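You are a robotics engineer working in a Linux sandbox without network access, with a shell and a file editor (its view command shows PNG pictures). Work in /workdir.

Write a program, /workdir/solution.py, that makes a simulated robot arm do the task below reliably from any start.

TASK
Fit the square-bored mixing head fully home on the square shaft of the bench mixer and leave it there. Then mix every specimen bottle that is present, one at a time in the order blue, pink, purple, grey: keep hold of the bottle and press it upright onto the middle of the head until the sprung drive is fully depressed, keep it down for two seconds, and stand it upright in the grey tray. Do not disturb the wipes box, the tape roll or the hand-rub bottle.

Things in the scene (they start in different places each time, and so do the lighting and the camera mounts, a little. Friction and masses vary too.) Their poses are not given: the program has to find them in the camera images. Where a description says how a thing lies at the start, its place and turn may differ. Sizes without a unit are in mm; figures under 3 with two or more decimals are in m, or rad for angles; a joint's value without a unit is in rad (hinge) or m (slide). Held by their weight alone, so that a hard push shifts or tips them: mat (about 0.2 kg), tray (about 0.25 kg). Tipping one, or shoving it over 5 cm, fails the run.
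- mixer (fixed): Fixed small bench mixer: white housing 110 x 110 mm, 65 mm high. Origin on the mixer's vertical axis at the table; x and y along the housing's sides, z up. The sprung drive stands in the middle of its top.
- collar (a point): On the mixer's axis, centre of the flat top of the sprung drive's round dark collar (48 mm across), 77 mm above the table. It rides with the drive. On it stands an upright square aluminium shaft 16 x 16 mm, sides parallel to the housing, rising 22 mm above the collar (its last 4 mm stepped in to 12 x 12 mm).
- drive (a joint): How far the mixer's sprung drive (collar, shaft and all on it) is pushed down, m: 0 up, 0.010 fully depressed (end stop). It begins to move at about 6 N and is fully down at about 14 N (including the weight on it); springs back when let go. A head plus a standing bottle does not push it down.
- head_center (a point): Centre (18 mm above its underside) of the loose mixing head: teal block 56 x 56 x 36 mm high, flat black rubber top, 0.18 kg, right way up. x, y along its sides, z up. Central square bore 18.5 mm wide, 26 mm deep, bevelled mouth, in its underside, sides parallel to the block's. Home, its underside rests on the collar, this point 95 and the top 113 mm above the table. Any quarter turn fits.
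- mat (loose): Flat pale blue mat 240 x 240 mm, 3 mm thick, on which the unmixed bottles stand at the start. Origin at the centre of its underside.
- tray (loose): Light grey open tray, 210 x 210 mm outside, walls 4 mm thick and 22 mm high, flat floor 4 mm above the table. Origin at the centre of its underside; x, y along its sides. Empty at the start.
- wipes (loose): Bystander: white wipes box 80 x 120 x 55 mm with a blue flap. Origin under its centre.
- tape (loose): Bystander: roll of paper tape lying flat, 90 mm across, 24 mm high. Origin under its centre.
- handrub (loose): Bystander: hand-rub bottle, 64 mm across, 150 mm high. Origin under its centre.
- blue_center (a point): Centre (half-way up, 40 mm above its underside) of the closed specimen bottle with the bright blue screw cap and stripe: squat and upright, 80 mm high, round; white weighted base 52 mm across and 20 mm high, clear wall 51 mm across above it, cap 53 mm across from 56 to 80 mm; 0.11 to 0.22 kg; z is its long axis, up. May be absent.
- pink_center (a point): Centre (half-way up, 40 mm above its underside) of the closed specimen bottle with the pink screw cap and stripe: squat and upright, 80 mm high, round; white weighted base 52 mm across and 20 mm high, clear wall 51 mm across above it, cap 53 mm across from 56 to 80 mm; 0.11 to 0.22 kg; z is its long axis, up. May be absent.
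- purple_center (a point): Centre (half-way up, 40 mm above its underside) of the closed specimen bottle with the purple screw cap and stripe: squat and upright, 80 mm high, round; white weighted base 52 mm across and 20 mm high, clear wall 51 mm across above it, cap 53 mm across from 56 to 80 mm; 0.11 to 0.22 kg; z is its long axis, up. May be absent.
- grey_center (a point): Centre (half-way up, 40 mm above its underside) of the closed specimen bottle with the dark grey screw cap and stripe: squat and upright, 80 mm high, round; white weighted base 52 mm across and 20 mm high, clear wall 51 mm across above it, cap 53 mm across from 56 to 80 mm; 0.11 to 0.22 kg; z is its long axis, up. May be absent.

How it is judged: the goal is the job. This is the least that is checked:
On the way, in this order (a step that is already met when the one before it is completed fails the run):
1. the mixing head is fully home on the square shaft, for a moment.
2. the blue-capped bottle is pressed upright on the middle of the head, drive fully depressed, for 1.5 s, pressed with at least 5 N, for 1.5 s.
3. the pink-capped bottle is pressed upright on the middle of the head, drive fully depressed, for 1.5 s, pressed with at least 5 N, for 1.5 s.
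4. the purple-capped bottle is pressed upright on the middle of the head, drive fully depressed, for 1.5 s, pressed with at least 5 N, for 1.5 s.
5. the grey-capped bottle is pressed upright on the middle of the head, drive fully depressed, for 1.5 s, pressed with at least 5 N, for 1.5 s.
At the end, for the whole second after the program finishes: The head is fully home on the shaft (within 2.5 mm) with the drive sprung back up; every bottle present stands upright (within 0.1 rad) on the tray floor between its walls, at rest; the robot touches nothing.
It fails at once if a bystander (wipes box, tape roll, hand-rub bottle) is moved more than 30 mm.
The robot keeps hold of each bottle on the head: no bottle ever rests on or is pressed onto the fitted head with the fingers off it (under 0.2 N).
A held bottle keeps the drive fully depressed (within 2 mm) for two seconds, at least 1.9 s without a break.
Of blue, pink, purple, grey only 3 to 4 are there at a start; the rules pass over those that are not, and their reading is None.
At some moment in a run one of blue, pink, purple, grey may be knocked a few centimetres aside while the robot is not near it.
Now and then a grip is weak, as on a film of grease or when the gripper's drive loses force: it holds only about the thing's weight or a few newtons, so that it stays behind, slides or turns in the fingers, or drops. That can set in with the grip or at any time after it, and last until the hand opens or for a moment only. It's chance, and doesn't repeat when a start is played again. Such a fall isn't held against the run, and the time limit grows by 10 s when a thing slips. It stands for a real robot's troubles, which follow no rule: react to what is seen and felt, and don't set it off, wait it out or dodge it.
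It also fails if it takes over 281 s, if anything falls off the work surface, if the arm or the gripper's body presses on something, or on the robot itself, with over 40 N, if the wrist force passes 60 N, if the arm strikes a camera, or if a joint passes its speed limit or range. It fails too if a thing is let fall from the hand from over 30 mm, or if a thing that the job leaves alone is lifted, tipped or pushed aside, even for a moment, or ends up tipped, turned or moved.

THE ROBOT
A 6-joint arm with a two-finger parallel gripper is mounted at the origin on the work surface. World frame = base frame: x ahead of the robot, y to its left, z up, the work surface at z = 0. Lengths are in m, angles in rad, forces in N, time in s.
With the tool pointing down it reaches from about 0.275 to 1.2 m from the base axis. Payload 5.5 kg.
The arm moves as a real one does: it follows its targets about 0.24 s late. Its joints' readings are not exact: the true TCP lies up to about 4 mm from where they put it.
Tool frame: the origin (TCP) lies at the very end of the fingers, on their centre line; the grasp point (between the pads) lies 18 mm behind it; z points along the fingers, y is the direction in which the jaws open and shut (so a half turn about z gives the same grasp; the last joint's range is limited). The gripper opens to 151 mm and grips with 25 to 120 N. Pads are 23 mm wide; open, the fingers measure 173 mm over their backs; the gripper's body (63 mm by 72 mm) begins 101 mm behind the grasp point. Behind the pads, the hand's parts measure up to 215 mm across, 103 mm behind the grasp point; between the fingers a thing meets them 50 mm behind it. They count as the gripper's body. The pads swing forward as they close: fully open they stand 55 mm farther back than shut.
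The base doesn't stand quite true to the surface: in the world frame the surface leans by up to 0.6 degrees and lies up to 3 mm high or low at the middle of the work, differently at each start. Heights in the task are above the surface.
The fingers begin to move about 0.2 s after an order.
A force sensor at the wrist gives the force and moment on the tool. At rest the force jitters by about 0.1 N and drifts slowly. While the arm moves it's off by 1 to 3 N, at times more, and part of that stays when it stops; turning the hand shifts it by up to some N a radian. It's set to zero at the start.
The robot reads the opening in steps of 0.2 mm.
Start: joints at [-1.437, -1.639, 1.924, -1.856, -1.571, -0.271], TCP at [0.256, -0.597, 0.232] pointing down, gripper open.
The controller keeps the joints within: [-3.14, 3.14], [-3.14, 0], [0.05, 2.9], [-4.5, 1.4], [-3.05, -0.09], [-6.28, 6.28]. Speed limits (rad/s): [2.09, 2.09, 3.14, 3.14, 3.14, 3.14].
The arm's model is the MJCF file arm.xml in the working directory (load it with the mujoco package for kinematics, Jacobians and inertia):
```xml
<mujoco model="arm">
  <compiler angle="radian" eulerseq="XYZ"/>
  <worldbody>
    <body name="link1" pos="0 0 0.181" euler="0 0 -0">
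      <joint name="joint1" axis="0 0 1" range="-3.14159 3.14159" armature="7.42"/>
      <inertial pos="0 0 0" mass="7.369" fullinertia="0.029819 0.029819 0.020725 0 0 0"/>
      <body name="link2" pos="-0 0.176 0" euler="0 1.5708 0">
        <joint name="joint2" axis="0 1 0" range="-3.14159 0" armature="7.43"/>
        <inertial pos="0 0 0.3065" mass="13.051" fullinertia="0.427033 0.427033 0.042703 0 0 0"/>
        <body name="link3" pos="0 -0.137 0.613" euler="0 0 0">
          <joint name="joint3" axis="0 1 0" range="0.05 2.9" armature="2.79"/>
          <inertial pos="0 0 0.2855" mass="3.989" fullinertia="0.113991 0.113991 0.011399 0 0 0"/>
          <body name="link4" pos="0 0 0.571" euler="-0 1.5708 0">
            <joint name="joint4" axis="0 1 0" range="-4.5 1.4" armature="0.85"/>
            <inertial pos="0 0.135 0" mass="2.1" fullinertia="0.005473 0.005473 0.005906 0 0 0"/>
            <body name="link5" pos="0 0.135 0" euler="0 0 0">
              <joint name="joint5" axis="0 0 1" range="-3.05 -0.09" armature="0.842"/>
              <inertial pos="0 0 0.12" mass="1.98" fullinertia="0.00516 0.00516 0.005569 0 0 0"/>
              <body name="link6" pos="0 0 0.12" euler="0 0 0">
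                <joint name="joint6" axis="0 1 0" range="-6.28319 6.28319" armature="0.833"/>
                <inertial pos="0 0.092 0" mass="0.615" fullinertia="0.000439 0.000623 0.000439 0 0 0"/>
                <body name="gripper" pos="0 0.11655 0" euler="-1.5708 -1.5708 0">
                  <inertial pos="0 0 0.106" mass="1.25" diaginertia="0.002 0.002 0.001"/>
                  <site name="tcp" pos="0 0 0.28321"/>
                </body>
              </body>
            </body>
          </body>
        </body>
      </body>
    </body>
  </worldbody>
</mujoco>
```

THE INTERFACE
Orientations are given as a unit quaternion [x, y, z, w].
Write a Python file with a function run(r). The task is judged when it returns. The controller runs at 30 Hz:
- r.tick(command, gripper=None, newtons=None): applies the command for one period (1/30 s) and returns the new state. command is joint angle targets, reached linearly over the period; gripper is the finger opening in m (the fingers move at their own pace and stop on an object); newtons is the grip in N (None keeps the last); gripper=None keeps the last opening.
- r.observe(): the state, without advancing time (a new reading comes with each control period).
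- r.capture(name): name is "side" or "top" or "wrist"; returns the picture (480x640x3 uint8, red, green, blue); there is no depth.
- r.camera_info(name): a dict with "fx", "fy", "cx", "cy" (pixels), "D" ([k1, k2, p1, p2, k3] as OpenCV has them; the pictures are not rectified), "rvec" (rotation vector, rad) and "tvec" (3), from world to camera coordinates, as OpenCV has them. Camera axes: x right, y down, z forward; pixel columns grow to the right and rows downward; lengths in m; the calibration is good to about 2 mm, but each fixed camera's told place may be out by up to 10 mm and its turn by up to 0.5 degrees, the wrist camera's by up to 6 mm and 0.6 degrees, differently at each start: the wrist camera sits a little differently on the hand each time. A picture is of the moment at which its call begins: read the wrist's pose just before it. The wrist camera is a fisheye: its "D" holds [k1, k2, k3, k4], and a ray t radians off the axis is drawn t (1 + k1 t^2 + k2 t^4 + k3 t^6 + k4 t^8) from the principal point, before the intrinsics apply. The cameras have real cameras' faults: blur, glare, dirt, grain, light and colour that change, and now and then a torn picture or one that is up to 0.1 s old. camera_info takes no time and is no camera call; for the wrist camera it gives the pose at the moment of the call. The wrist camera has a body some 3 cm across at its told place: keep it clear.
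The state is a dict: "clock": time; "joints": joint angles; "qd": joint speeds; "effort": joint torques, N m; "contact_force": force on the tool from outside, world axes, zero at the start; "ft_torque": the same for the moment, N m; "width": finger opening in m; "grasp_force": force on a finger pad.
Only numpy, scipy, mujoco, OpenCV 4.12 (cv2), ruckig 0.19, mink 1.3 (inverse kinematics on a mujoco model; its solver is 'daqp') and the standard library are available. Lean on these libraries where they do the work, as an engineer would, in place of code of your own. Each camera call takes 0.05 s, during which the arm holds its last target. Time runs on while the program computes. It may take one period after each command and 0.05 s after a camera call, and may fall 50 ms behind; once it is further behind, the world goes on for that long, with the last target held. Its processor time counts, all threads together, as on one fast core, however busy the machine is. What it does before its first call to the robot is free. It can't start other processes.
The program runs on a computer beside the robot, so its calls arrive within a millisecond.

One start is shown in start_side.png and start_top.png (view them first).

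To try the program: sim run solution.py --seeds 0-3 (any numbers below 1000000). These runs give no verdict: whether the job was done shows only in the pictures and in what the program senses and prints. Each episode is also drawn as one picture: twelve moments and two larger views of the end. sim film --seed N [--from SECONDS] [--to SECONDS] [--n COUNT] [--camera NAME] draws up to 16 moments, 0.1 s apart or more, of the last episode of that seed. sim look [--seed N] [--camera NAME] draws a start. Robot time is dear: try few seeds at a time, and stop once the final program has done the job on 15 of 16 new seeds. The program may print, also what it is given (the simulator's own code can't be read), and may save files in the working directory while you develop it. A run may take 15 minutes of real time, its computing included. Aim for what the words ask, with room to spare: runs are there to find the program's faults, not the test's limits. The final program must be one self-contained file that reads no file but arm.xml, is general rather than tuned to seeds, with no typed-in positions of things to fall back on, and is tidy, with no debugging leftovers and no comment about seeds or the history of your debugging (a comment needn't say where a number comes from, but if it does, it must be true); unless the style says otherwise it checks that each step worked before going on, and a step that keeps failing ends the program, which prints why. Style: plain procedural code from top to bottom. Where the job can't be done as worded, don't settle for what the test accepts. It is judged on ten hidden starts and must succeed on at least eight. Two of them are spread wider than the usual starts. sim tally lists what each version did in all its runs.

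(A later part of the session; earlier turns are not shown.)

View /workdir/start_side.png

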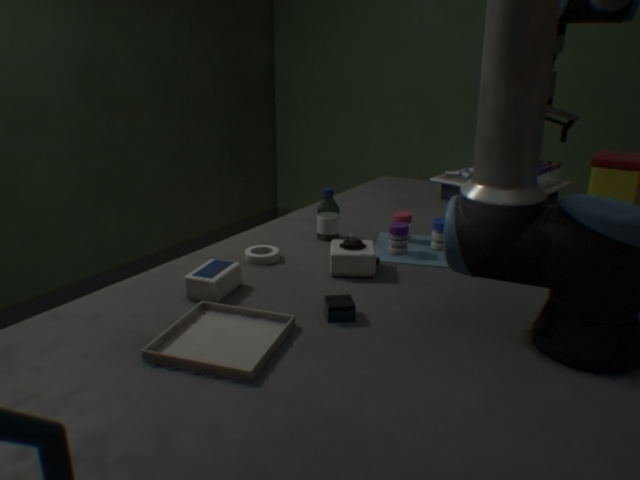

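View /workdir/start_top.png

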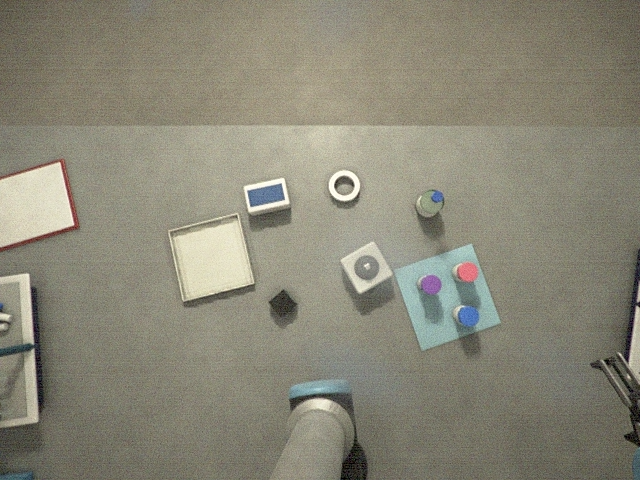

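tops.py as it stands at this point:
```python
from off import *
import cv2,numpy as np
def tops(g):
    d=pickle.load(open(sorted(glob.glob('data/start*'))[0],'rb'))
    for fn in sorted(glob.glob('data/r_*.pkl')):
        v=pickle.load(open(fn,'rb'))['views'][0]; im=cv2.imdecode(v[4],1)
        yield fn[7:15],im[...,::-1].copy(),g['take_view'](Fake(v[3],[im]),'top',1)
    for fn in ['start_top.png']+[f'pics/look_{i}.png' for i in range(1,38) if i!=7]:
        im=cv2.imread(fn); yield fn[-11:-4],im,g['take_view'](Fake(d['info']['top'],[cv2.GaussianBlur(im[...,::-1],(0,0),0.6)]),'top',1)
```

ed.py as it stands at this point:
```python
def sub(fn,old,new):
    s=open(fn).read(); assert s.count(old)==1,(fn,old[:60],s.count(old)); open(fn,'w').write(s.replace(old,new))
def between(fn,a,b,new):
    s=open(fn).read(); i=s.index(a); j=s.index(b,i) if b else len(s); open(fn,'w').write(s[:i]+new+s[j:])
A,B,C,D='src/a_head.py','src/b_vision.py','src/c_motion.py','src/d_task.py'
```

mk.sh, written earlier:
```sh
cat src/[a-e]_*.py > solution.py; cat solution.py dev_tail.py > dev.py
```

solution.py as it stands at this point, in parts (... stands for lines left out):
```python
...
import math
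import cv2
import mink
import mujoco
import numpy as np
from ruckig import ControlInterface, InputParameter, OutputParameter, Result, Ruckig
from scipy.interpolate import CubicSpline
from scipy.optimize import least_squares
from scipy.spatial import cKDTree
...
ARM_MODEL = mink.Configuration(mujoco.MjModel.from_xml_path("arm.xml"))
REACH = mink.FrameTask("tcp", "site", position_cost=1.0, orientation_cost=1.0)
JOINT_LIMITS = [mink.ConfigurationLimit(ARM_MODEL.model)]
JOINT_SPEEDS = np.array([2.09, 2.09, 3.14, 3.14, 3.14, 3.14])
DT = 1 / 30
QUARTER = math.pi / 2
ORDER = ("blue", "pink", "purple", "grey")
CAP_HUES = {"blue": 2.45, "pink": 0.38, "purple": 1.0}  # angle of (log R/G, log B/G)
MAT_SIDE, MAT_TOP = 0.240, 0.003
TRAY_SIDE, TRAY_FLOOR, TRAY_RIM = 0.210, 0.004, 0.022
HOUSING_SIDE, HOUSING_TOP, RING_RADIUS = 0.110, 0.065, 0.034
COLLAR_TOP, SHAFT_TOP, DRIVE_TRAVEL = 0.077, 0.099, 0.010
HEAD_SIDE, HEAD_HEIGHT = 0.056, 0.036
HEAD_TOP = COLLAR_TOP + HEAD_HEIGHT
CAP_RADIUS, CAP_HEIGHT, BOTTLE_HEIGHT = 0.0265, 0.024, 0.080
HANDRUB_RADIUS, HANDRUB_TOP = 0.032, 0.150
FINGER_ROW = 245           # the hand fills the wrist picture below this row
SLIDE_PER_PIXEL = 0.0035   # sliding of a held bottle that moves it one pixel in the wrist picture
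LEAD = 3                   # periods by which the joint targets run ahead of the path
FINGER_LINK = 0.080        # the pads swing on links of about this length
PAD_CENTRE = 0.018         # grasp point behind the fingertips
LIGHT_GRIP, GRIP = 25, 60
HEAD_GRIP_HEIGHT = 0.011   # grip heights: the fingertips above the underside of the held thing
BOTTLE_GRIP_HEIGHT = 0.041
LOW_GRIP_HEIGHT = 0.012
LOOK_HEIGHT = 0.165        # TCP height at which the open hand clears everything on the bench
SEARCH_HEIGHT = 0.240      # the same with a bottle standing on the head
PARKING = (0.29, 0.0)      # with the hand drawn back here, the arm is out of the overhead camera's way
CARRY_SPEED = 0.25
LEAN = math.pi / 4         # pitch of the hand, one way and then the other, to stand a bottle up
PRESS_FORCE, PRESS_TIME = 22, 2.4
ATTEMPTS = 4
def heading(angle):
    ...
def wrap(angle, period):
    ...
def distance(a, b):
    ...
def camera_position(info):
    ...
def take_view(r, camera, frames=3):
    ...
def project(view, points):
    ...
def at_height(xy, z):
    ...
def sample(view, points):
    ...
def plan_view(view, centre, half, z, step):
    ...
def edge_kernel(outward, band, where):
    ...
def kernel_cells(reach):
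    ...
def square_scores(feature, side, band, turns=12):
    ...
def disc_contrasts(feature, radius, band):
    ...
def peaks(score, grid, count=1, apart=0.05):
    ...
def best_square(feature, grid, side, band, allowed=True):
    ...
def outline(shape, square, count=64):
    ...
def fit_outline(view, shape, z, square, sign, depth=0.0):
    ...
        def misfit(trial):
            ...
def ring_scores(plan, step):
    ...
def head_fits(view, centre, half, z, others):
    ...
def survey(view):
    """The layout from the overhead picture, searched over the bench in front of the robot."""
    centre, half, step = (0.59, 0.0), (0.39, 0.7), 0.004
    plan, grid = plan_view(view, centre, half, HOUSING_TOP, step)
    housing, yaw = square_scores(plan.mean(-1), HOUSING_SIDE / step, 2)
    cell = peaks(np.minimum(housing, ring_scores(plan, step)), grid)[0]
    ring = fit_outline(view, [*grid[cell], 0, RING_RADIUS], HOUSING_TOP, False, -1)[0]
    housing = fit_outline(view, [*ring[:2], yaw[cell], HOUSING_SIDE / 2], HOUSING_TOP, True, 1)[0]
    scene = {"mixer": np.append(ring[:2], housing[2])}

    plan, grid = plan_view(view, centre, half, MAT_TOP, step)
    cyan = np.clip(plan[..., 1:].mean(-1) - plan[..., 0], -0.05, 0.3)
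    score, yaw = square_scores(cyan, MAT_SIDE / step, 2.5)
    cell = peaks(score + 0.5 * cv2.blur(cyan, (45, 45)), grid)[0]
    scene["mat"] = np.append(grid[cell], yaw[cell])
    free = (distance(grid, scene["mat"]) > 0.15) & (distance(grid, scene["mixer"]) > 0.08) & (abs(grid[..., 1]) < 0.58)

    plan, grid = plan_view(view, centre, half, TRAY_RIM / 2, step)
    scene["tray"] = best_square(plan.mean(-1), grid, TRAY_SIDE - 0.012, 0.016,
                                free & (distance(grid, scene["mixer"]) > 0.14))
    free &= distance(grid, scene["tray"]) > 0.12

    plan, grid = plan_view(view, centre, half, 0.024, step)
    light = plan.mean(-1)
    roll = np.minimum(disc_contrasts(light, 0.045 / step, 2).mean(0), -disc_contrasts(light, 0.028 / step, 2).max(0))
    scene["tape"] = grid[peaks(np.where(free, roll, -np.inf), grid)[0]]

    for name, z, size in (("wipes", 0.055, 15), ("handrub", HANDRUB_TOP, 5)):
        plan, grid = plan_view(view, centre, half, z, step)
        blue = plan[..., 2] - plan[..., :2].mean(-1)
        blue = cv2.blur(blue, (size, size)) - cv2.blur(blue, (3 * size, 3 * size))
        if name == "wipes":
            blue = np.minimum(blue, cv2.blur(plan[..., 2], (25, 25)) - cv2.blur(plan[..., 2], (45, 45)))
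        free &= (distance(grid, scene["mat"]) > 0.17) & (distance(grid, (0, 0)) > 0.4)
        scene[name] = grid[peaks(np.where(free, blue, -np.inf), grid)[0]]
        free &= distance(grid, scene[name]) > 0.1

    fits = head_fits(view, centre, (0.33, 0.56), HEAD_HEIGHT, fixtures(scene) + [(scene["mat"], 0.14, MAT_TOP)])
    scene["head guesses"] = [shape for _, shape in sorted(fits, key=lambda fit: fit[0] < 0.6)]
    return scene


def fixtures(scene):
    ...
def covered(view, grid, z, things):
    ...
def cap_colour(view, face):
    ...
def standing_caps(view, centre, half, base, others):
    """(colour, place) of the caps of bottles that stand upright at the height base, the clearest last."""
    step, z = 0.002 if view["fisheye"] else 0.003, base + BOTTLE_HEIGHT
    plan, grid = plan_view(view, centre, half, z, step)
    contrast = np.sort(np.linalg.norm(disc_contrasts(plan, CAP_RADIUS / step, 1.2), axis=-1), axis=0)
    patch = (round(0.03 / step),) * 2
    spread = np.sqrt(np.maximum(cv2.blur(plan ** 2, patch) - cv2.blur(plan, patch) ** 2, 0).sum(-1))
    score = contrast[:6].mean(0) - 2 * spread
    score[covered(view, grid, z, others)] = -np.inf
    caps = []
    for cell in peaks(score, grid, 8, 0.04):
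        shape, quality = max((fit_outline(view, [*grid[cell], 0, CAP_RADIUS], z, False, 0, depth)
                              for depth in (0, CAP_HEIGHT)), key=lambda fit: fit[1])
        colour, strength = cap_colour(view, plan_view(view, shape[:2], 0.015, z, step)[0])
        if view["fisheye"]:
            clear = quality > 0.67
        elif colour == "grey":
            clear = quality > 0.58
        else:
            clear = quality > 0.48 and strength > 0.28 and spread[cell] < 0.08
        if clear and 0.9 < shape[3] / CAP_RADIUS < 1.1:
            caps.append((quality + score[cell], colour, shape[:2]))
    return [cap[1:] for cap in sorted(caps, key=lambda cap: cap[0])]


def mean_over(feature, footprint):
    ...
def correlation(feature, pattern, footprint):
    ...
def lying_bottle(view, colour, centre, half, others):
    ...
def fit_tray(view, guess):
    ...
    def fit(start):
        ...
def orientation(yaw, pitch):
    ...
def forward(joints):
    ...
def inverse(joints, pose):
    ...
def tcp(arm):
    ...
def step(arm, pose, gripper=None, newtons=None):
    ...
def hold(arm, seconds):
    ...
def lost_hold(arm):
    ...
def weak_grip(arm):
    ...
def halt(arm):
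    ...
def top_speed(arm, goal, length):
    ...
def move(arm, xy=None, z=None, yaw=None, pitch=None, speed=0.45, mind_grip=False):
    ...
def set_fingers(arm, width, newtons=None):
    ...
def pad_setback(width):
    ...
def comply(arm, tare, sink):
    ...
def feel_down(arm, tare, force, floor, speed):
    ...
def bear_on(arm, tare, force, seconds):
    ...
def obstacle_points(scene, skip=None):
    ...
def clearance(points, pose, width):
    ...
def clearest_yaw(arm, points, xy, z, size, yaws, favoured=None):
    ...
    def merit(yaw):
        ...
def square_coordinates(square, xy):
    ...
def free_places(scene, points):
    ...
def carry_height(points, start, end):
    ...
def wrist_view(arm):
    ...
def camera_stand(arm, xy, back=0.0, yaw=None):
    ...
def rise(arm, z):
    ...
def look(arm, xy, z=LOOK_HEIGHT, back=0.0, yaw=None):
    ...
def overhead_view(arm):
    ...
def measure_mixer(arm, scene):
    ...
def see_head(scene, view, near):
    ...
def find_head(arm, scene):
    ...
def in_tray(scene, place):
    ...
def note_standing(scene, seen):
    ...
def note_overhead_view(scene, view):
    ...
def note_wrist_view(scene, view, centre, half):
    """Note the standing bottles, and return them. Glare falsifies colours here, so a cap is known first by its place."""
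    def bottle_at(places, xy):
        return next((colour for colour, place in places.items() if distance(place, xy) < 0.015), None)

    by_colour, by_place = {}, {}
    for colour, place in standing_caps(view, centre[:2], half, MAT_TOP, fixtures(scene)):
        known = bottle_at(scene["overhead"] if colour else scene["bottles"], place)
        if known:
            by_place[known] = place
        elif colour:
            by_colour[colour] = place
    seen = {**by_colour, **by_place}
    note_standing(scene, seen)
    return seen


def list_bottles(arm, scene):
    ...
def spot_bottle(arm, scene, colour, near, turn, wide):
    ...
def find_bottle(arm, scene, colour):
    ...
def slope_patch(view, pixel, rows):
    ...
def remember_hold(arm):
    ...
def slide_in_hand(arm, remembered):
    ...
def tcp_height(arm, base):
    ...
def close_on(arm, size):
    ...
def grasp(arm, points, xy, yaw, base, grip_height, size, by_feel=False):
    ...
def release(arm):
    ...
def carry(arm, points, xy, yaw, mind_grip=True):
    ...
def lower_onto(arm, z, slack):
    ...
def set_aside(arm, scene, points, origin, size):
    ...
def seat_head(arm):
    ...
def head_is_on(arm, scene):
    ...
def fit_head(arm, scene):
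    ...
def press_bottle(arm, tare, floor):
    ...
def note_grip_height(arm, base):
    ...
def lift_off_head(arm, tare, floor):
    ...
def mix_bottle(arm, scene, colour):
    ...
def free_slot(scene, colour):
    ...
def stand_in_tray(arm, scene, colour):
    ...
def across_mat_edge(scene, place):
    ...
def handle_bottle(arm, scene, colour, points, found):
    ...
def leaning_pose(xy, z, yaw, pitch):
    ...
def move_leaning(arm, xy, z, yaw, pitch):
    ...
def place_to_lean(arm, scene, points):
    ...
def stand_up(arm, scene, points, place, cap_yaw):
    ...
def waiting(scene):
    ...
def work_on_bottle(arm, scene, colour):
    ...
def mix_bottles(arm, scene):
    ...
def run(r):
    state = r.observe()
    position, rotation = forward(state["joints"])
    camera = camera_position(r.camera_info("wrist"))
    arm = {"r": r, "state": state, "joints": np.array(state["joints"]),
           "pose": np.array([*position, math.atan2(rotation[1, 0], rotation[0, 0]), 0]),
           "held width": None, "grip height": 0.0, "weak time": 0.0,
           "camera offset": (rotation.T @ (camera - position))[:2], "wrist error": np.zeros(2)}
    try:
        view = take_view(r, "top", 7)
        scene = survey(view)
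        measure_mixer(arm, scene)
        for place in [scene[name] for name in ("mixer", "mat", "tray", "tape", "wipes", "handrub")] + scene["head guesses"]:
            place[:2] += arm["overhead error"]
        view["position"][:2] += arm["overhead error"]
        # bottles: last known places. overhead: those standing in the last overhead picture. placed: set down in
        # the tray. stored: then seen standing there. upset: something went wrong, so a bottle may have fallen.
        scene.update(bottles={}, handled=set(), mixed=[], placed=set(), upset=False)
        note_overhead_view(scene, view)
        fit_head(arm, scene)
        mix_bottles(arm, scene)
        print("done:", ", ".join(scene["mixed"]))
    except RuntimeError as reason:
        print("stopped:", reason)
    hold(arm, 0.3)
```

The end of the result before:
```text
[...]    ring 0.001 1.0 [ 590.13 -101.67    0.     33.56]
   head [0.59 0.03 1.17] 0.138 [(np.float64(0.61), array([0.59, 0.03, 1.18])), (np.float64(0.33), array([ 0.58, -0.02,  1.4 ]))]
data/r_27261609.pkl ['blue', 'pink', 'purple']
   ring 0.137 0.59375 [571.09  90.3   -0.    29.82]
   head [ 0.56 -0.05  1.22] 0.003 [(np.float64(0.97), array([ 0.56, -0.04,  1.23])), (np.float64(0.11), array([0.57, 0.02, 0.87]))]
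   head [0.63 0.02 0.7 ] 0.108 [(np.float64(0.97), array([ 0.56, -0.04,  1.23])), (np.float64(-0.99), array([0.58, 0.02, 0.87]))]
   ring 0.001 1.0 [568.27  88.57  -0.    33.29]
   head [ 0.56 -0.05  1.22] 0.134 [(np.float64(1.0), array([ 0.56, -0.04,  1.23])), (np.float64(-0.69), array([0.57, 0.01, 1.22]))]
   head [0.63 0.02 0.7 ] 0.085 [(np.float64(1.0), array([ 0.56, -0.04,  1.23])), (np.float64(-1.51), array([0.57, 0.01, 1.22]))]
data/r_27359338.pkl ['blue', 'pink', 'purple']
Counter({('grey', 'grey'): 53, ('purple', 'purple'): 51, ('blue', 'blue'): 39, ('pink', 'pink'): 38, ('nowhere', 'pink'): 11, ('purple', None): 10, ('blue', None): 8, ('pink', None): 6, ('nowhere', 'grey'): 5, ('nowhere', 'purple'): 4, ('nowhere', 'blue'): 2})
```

```bash
cd /workdir && cat > t16.py <<'E'
from tops import *
G=load('abcd'); globals().update(G)
np.set_printoptions(suppress=True,precision=2)
T=[]
for name,im,view in tops(G):
    if name not in ('23008879','24625763','27258917','look_33'): continue
    sc=survey(view); step,z=.003,.083; print(name,sc['head guesses'])
    plan,grid=plan_view(view,(0.53,0),(0.3,0.62),z,step)
    contrast=np.sort(np.linalg.norm(disc_contrasts(plan,CAP_RADIUS/step,1.2),axis=-1),axis=0)
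    spread=np.sqrt(np.maximum(cv2.blur(plan**2,(10,10))-cv2.blur(plan,(10,10))**2,0).sum(-1))
    score=contrast[:6].mean(0)-2*spread
    score[covered(view,grid,z,fixtures(sc))]=-np.inf
    for cell in peaks(score,grid,8,.04):
        shape,q=max((fit_outline(view,[*grid[cell],0,CAP_RADIUS],z,False,0,d) for d in (0,CAP_HEIGHT)),key=lambda f:f[1])
        print('  ',grid[cell],shape*1e3,q,cap_colour(view,plan_view(view,shape[:2],.015,z,step)[0]),np.round([score[cell],spread[cell]],2))
    c=sc['mat'] if name[1] in '34' else np.array([.5,-.1]) if name[1]=='7' else np.array([.5,.1])
    p=plan_view(view,c[:2],.17,z,.0008)[0]; T.append(np.clip(np.exp(p)*110,0,255).astype(np.uint8)[...,::-1])
cv2.imwrite('a.png',np.hstack(T))
E
python t16.py
```

View /workdir/a.png

```text
23008879 [array([ 0.57, -0.05,  0.53]), array([0.6 , 0.05, 0.7 ]), array([0.75, 0.23, 0.7 ])]
   [ 0.45 -0.38] [ 449.07 -384.7     0.     26.33] 0.71875 ('blue', 0.6180376240031323) [0.28 0.02]
   [ 0.5  -0.29] [ 498.52 -290.25    0.     25.84] 0.734375 ('purple', 0.6577518467407758) [0.25 0.03]
   [ 0.31 -0.44] [ 309.26 -441.65   -0.     26.19] 0.453125 ('grey', 0.03213835687348693) [0.16 0.04]
   [ 0.47 -0.43] [ 476.78 -433.12    0.     23.65] 0.375 ('blue', 0.1923742612461767) [0.14 0.02]
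   [ 0.5  -0.34] [ 494.63 -348.21    0.     25.2 ] 0.375 ('blue', 0.19183102683554432) [0.09 0.04]
   [ 0.36 -0.29] [ 365.64 -285.6     0.     25.98] 0.765625 ('pink', 0.44461983460768584) [0.08 0.05]
   [ 0.31 -0.38] [ 306.15 -390.17    0.     25.5 ] 0.3125 ('blue', 0.20236748120818945) [0.08 0.02]
   [0.56 0.2 ] [552.81 211.17   0.    35.25] 0.28125 (None, 0.04300421790760862) [0.08 0.03]
24625763 [array([0.48, 0.08, 1.11]), array([ 0.37, -0.44,  0.  ]), array([ 0.65, -0.08,  0.  ])]
   [ 0.48 -0.35] [ 479.38 -347.77    0.     26.14] 0.609375 ('blue', 0.5450039302648759) [0.22 0.04]
   [ 0.37 -0.23] [ 373.57 -232.36    0.     25.61] 0.78125 ('purple', 0.5404517954120963) [0.21 0.04]
   [ 0.38 -0.37] [ 380.87 -371.83   -0.     29.35] 0.703125 ('pink', 0.547991300934351) [0.18 0.04]
   [0.49 0.07] [488.08  69.71   0.    30.98] 0.4375 ('grey', 0.07306222477579909) [0.12 0.06]
   [0.83 0.13] [830.1  127.7    0.    27.43] 0.234375 ('grey', 0.010458599690413005) [0.11 0.03]
   [ 0.38 -0.42] [ 379.62 -422.51    0.     27.1 ] 0.484375 ('grey', 0.013602486149367094) [0.1  0.06]
   [ 0.37 -0.28] [ 372.26 -275.41    0.     27.99] 0.453125 ('grey', 0.12948215502452715) [0.07 0.04]
   [0.83 0.18] [830.35 175.33   0.    29.11] 0.296875 ('grey', 0.013579733352493942) [0.05 0.04]
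27258917 [array([ 0.43, -0.12,  1.08]), array([0.62, 0.07, 1.22]), array([0.67, 0.09, 1.05])]
   [0.61 0.28] [616.48 280.41   0.    26.19] 0.703125 ('grey', 0.05131620706894215) [0.29 0.02]
   [0.51 0.3 ] [507.93 298.11   0.    25.96] 0.859375 ('purple', 0.6121284935313736) [0.28 0.02]
   [0.49 0.16] [491.34 159.8    0.    26.8 ] 0.6875 ('pink', 0.5568745783870995) [0.26 0.01]
   [0.61 0.17] [609.85 171.88   0.    25.22] 0.671875 ('blue', 0.5227675961766871) [0.2  0.03]
   [0.62 0.11] [617.36 113.27   0.    29.69] 0.3125 ('blue', 0.16189816450145963) [0.1  0.01]
   [ 0.43 -0.12] [ 429.57 -117.41    0.     29.66] 0.34375 ('grey', 0.10700420064741475) [0.1  0.02]
   [0.61 0.22] [611.18 216.47   0.    25.06] 0.421875 ('blue', 0.1748382786022831) [0.07 0.05]
   [0.83 0.24] [836.53 237.7    0.    34.21] 0.171875 ('grey', 0.011555936753426189) [0.07 0.1 ]
look_33 [array([0.47, 0.06, 0.28]), array([ 0.81, -0.27,  0.  ]), array([0.81, 0.16, 0.  ])]
   [ 0.55 -0.38] [ 551.61 -378.41    0.     26.47] 0.671875 ('blue', 0.567245365234943) [0.27 0.02]
   [0.47 0.06] [472.77  56.47  -0.    29.93] 0.453125 ('grey', 0.045802337630313876) [0.23 0.04]
   [ 0.53 -0.27] [ 534.3  -269.5     0.     25.88] 0.703125 ('pink', 0.569842885900057) [0.22 0.03]
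   [ 0.64 -0.34] [ 641.36 -342.5     0.     26.67] 0.625 ('grey', 0.06022896186094684) [0.22 0.02]
   [ 0.64 -0.24] [ 639.1  -244.11    0.     26.07] 0.78125 ('purple', 0.5674722071930554) [0.2  0.02]
   [ 0.5  -0.39] [ 500.45 -391.72    0.     25.28] 0.34375 ('blue', 0.17754181645232733) [0.1  0.02]
   [ 0.55 -0.43] [ 549.2  -428.13    0.     26.57] 0.46875 ('grey', 0.013652659133542968) [0.09 0.05]
   [ 0.69 -0.37] [ 683.52 -371.99   -0.     25.87] 0.328125 ('blue', 0.17768558731427456) [0.09 0.02]
```

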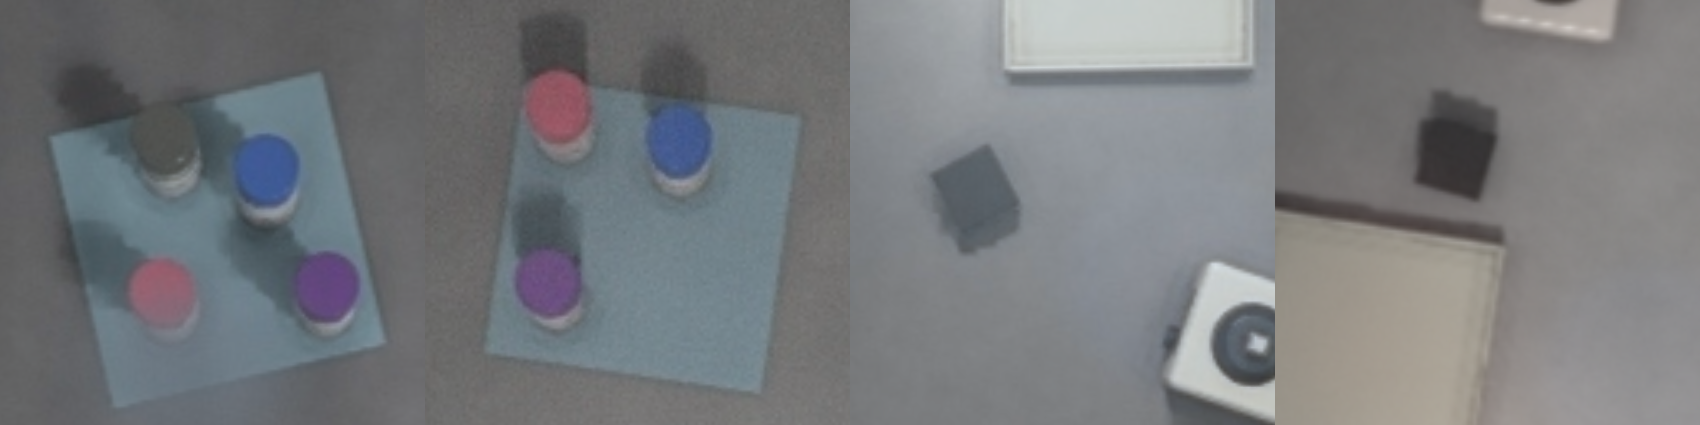

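```bash
cd /workdir && python - <<'E'
from ed import *
sub(B,'''    step, z = 0.002 if view["fisheye"] else 0.003, base + BOTTLE_HEIGHT
''','''    step, count, depths = (0.002, 8, (0, CAP_HEIGHT)) if view["fisheye"] else (0.003, 14, (CAP_HEIGHT,))
    z = base + BOTTLE_HEIGHT
''')
sub(B,"peaks(score, grid, 8, 0.04)","peaks(score, grid, count, 0.04)")
sub(B,"for depth in (0, CAP_HEIGHT)), key","for depth in depths), key")
sub(D,'''"""Note the standing bottles, and return them. Glare falsifies colours here, so a cap is known first by its place."""''','''"""Note and return the standing bottles. Glare falsifies colours here, so a cap is known first by its place."""''')
sub(D,'''        for place in [scene[name] for name in ("mixer", "mat", "tray", "tape", "wipes", "handrub")] + scene["head guesses"]:
            place[:2] += arm["overhead error"]
        view["position"][:2] += arm["overhead error"]
''','''        for place in (*scene.values(), view["position"]):
            place[..., :2] += arm["overhead error"]
''')
sub(B,'''[shape for _, shape in sorted(fits, key=lambda fit: fit[0] < 0.6)]''','''np.array([shape for _, shape in sorted(fits, key=lambda fit: fit[0] < 0.6)])''')
E
sh mk.sh; awk 'length>120{print FILENAME":"FNR}' src/*.py
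cat > t17.py <<'E'
from tops import *
G=load('abcd'); globals().update(G)
np.set_printoptions(suppress=True,precision=1)
TR=pickle.load(open('truth.pkl','rb'))
for name,im,view in tops(G):
    sc=survey(view); T=TR.get(f'data/r_{name}.pkl')
    if T: view['position'][:2]+=T['mixer'][:2]-sc['mixer'][:2]
    L=standing_caps(view,(0.53,0),(0.3,0.62),MAT_TOP,fixtures(sc)); caps=dict(L)
    print(name,''.join(str(c)[:2]+' ' for c,_ in L),[ (c[:2],round(1e3*distance(caps[c],p),1)) for c,p in T['caps'].items() if c in caps] if T else '', 'OFF' if any(np.abs(square_coordinates(sc['mat'],p)).max()>.125 for p in caps.values()) else '')
E
python t17.py | sed 's/np.float64//g'
```

```text
22932597 pi bl gr pu  [('bl', (1.0)), ('pi', (2.4)), ('pu', (53.7)), ('gr', (0.2))] 
23008879 pi pu bl  [('bl', (3.9)), ('pi', (3.2)), ('pu', (2.4))] 
23336064 pi bl gr pu  [('gr', (1.7)), ('pu', (0.5)), ('pi', (1.7)), ('bl', (1.5))] 
24499059 gr pi bl  [('bl', (1.0)), ('pi', (48.3))] 
24625763 bl pi pu  [('bl', (2.6)), ('pi', (3.4)), ('pu', (2.8))] 
24960866 pu pi gr  [('pi', (44.7)), ('pu', (2.3)), ('gr', (2.6))] 
24968578 pu bl gr  [('bl', (1.5)), ('pu', (44.1)), ('gr', (2.4))] 
24992843 pi pu gr  [('pi', (0.5)), ('pu', (41.0)), ('gr', (1.8))] 
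25103568 pi gr pu bl  [('bl', (2.7)), ('pi', (3.1)), ('pu', (2.3)), ('gr', (33.1))] 
25600240 bl pu pi gr  [('bl', (3.2)), ('pi', (79.1)), ('pu', (3.6)), ('gr', (1.8))] 
25647037 pi bl gr  [('bl', (2.7)), ('pi', (47.7)), ('gr', (3.4))] 
25652356 pi gr bl pu  [('bl', (2.2)), ('pi', (37.8)), ('pu', (3.5)), ('gr', (1.9))] 
25708297 pi bl pu gr  [('bl', (50.1)), ('pi', (1.6)), ('pu', (1.8)), ('gr', (2.1))] 
25839001 pi bl pu  [('bl', (1.7)), ('pi', (31.8)), ('pu', (2.1))] 
25975728 pi gr pu bl  [('bl', (2.4)), ('pi', (4.5)), ('pu', (2.9)), ('gr', (2.7))] 
26137633 pi gr  [] 
26471936 bl gr pu  [('bl', (4.2)), ('pu', (1.4)), ('gr', (41.5))] 
27258591 pi pu gr   
27258917 bl pi gr pu   
27261396 gr pi pu   
27261609 pi bl pu   
27359338 pi bl pu   
art_top pu bl pi   
/look_1 pi bl gr pu   
/look_2 pu gr bl   
/look_3 pu pi bl gr   
/look_4 pu pi gr   
/look_5 pu bl pi   
/look_6 bl pu pi gr   
/look_8 pi gr bl   
/look_9 pi bl pu   
look_10 pu pi gr   
look_11 gr pu bl   
look_12 pi bl gr pu   
look_13 pi gr pu bl   
look_14 bl pu pi   
look_15 bl pi pu gr   
look_16 pu bl pi   
look_17 pu gr pi   
look_18 bl pu gr   
look_19 pi gr bl pu   
look_20 pu pi gr bl   
look_21 pi bl pu gr   
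look_22 pu bl pi gr   
look_23 gr pi pu bl   
look_24 bl gr pu   
look_25 pu pi gr bl   
look_26 pu pi bl   
look_27 pi bl gr pu   
look_28 pu gr bl   
look_29 pu pi bl gr   
look_30 gr pu bl pi   
look_31 gr pi pu   
look_32 pi bl pu gr   
look_33 gr pi bl pu   
look_34 pu pi gr bl   
look_35 pi bl gr   
look_36 pu pi bl   
look_37 pu pi bl gr
```

```bash
cd /workdir && sed -i "s/('23008879','24625763','27258917','look_33')/('23008879','26137633','look_17','look_36')/; s/peaks(score,grid,8,.04)/peaks(score,grid,14,.04)/" t16.py && python - <<'E'
s=open('/workdir/t16.py').read()
s=s.replace("        print('  ',grid","        a,qa=fit_outline(view,[*grid[cell],0,CAP_RADIUS],z,False,0,CAP_HEIGHT)\n        if max(q,qa)>.42: print('  ',qa,(a[3]*1e3).round(1),grid").replace("c=sc['mat'] if","c=sc['mat'] if 1 or")
exec(s)
E
```

```text
23008879 [[ 0.57 -0.05  0.53]
 [ 0.6   0.05  0.7 ]
 [ 0.75  0.23  0.7 ]]
   0.71875 26.3 [ 0.45 -0.38] [ 449.07 -384.7     0.     26.33] 0.71875 ('blue', 0.6180376240031323) [0.28 0.02]
   0.734375 25.8 [ 0.5  -0.29] [ 498.52 -290.25    0.     25.84] 0.734375 ('purple', 0.6577518467407758) [0.25 0.03]
   0.359375 26.5 [ 0.31 -0.44] [ 309.26 -441.65   -0.     26.19] 0.453125 ('grey', 0.03213835687348693) [0.16 0.04]
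   0.765625 26.0 [ 0.36 -0.29] [ 365.64 -285.6     0.     25.98] 0.765625 ('pink', 0.44461983460768584) [0.08 0.05]
   0.640625 26.2 [ 0.37 -0.41] [ 366.22 -411.61    0.     26.16] 0.640625 ('grey', 0.03773248149389687) [0.08 0.03]
   0.546875 30.0 [ 0.68 -0.26] [ 683.34 -256.07    0.     29.95] 0.546875 ('grey', 0.01747308852788795) [0.07 0.04]
   0.3125 27.7 [ 0.32 -0.31] [ 323.31 -314.26   -0.     26.28] 0.421875 ('blue', 0.19903448677701913) [0.04 0.04]
26137633 [[ 0.42  0.02  1.25]
 [ 0.54  0.13  0.17]
 [ 0.85 -0.22  0.  ]]
   0.6875 25.6 [0.43 0.31] [430.85 312.26   0.    25.56] 0.6875 ('purple', 0.6967895754750718) [0.28 0.02]
   0.765625 25.3 [0.41 0.42] [403.84 425.8   -0.    25.29] 0.765625 ('grey', 0.0457312701911419) [0.28 0.02]
   0.65625 25.0 [0.49 0.44] [491.48 436.69   0.    25.22] 0.6875 ('pink', 0.6674741910813402) [0.24 0.02]
   0.46875 27.2 [0.49 0.32] [481.68 312.08   0.    28.47] 0.5 (None, 0.1375610665512041) [0.14 0.03]
   0.296875 20.5 [0.58 0.09] [573.17  94.17  -0.    19.2 ] 0.421875 (None, 0.04664227722755478) [0.09 0.08]
look_17 [[ 0.43 -0.03  1.24]
 [ 0.49 -0.1   0.01]
 [ 0.69  0.05  0.17]]
   0.453125 29.8 [ 0.43 -0.02] [431.82 -23.62   0.    29.76] 0.453125 ('grey', 0.04221080588617247) [0.29 0.11]
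   0.71875 24.2 [ 0.58 -0.21] [ 584.09 -209.78    0.     24.17] 0.71875 ('pink', 0.5953453928840494) [0.25 0.02]
   0.6875 26.9 [ 0.57 -0.32] [ 570.29 -316.58    0.     26.27] 0.703125 ('grey', 0.016062957523637317) [0.24 0.04]
   0.6875 26.5 [ 0.49 -0.15] [ 488.53 -146.83    0.     26.5 ] 0.6875 ('purple', 0.6530531268895903) [0.22 0.03]
   0.546875 23.8 [ 0.49 -0.27] [ 488.73 -272.69    0.     26.5 ] 0.65625 ('blue', 0.49933585111345496) [0.2  0.04]
   0.34375 25.9 [ 0.59 -0.16] [ 589.02 -155.63   -0.     27.  ] 0.46875 (None, 0.14274782338213485) [0.03 0.08]
look_36 [[ 0.44 -0.15  0.44]
 [ 0.48  0.38  1.05]
 [ 0.49  0.34  1.05]]
   0.859375 27.3 [ 0.33 -0.41] [ 325.56 -409.96   -0.     27.26] 0.859375 ('blue', 0.6067288548667219) [0.3  0.02]
   0.796875 27.1 [ 0.38 -0.49] [ 384.18 -490.63   -0.     27.21] 0.796875 ('pink', 0.6307717701764465) [0.27 0.02]
   0.796875 27.0 [ 0.48 -0.43] [ 483.37 -436.85    0.     27.01] 0.796875 ('purple', 0.6773801463502997) [0.21 0.03]
   0.578125 27.4 [ 0.41 -0.38] [ 410.18 -374.34   -0.     27.06] 0.625 ('grey', 0.0208708395293695) [0.14 0.03]
   0.5 26.7 [ 0.43 -0.47] [ 434.69 -467.83    0.     29.16] 0.53125 ('blue', 0.15613398615116822) [0.11 0.04]
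   0.46875 21.3 [ 0.35 -0.45] [ 344.51 -461.54    0.     21.26] 0.46875 ('blue', 0.16667750712072443) [0.06 0.04]
   0.390625 26.7 [ 0.53 -0.42] [ 530.05 -417.46    0.     27.9 ] 0.421875 ('blue', 0.15986550222535817) [0.05 0.04]
```

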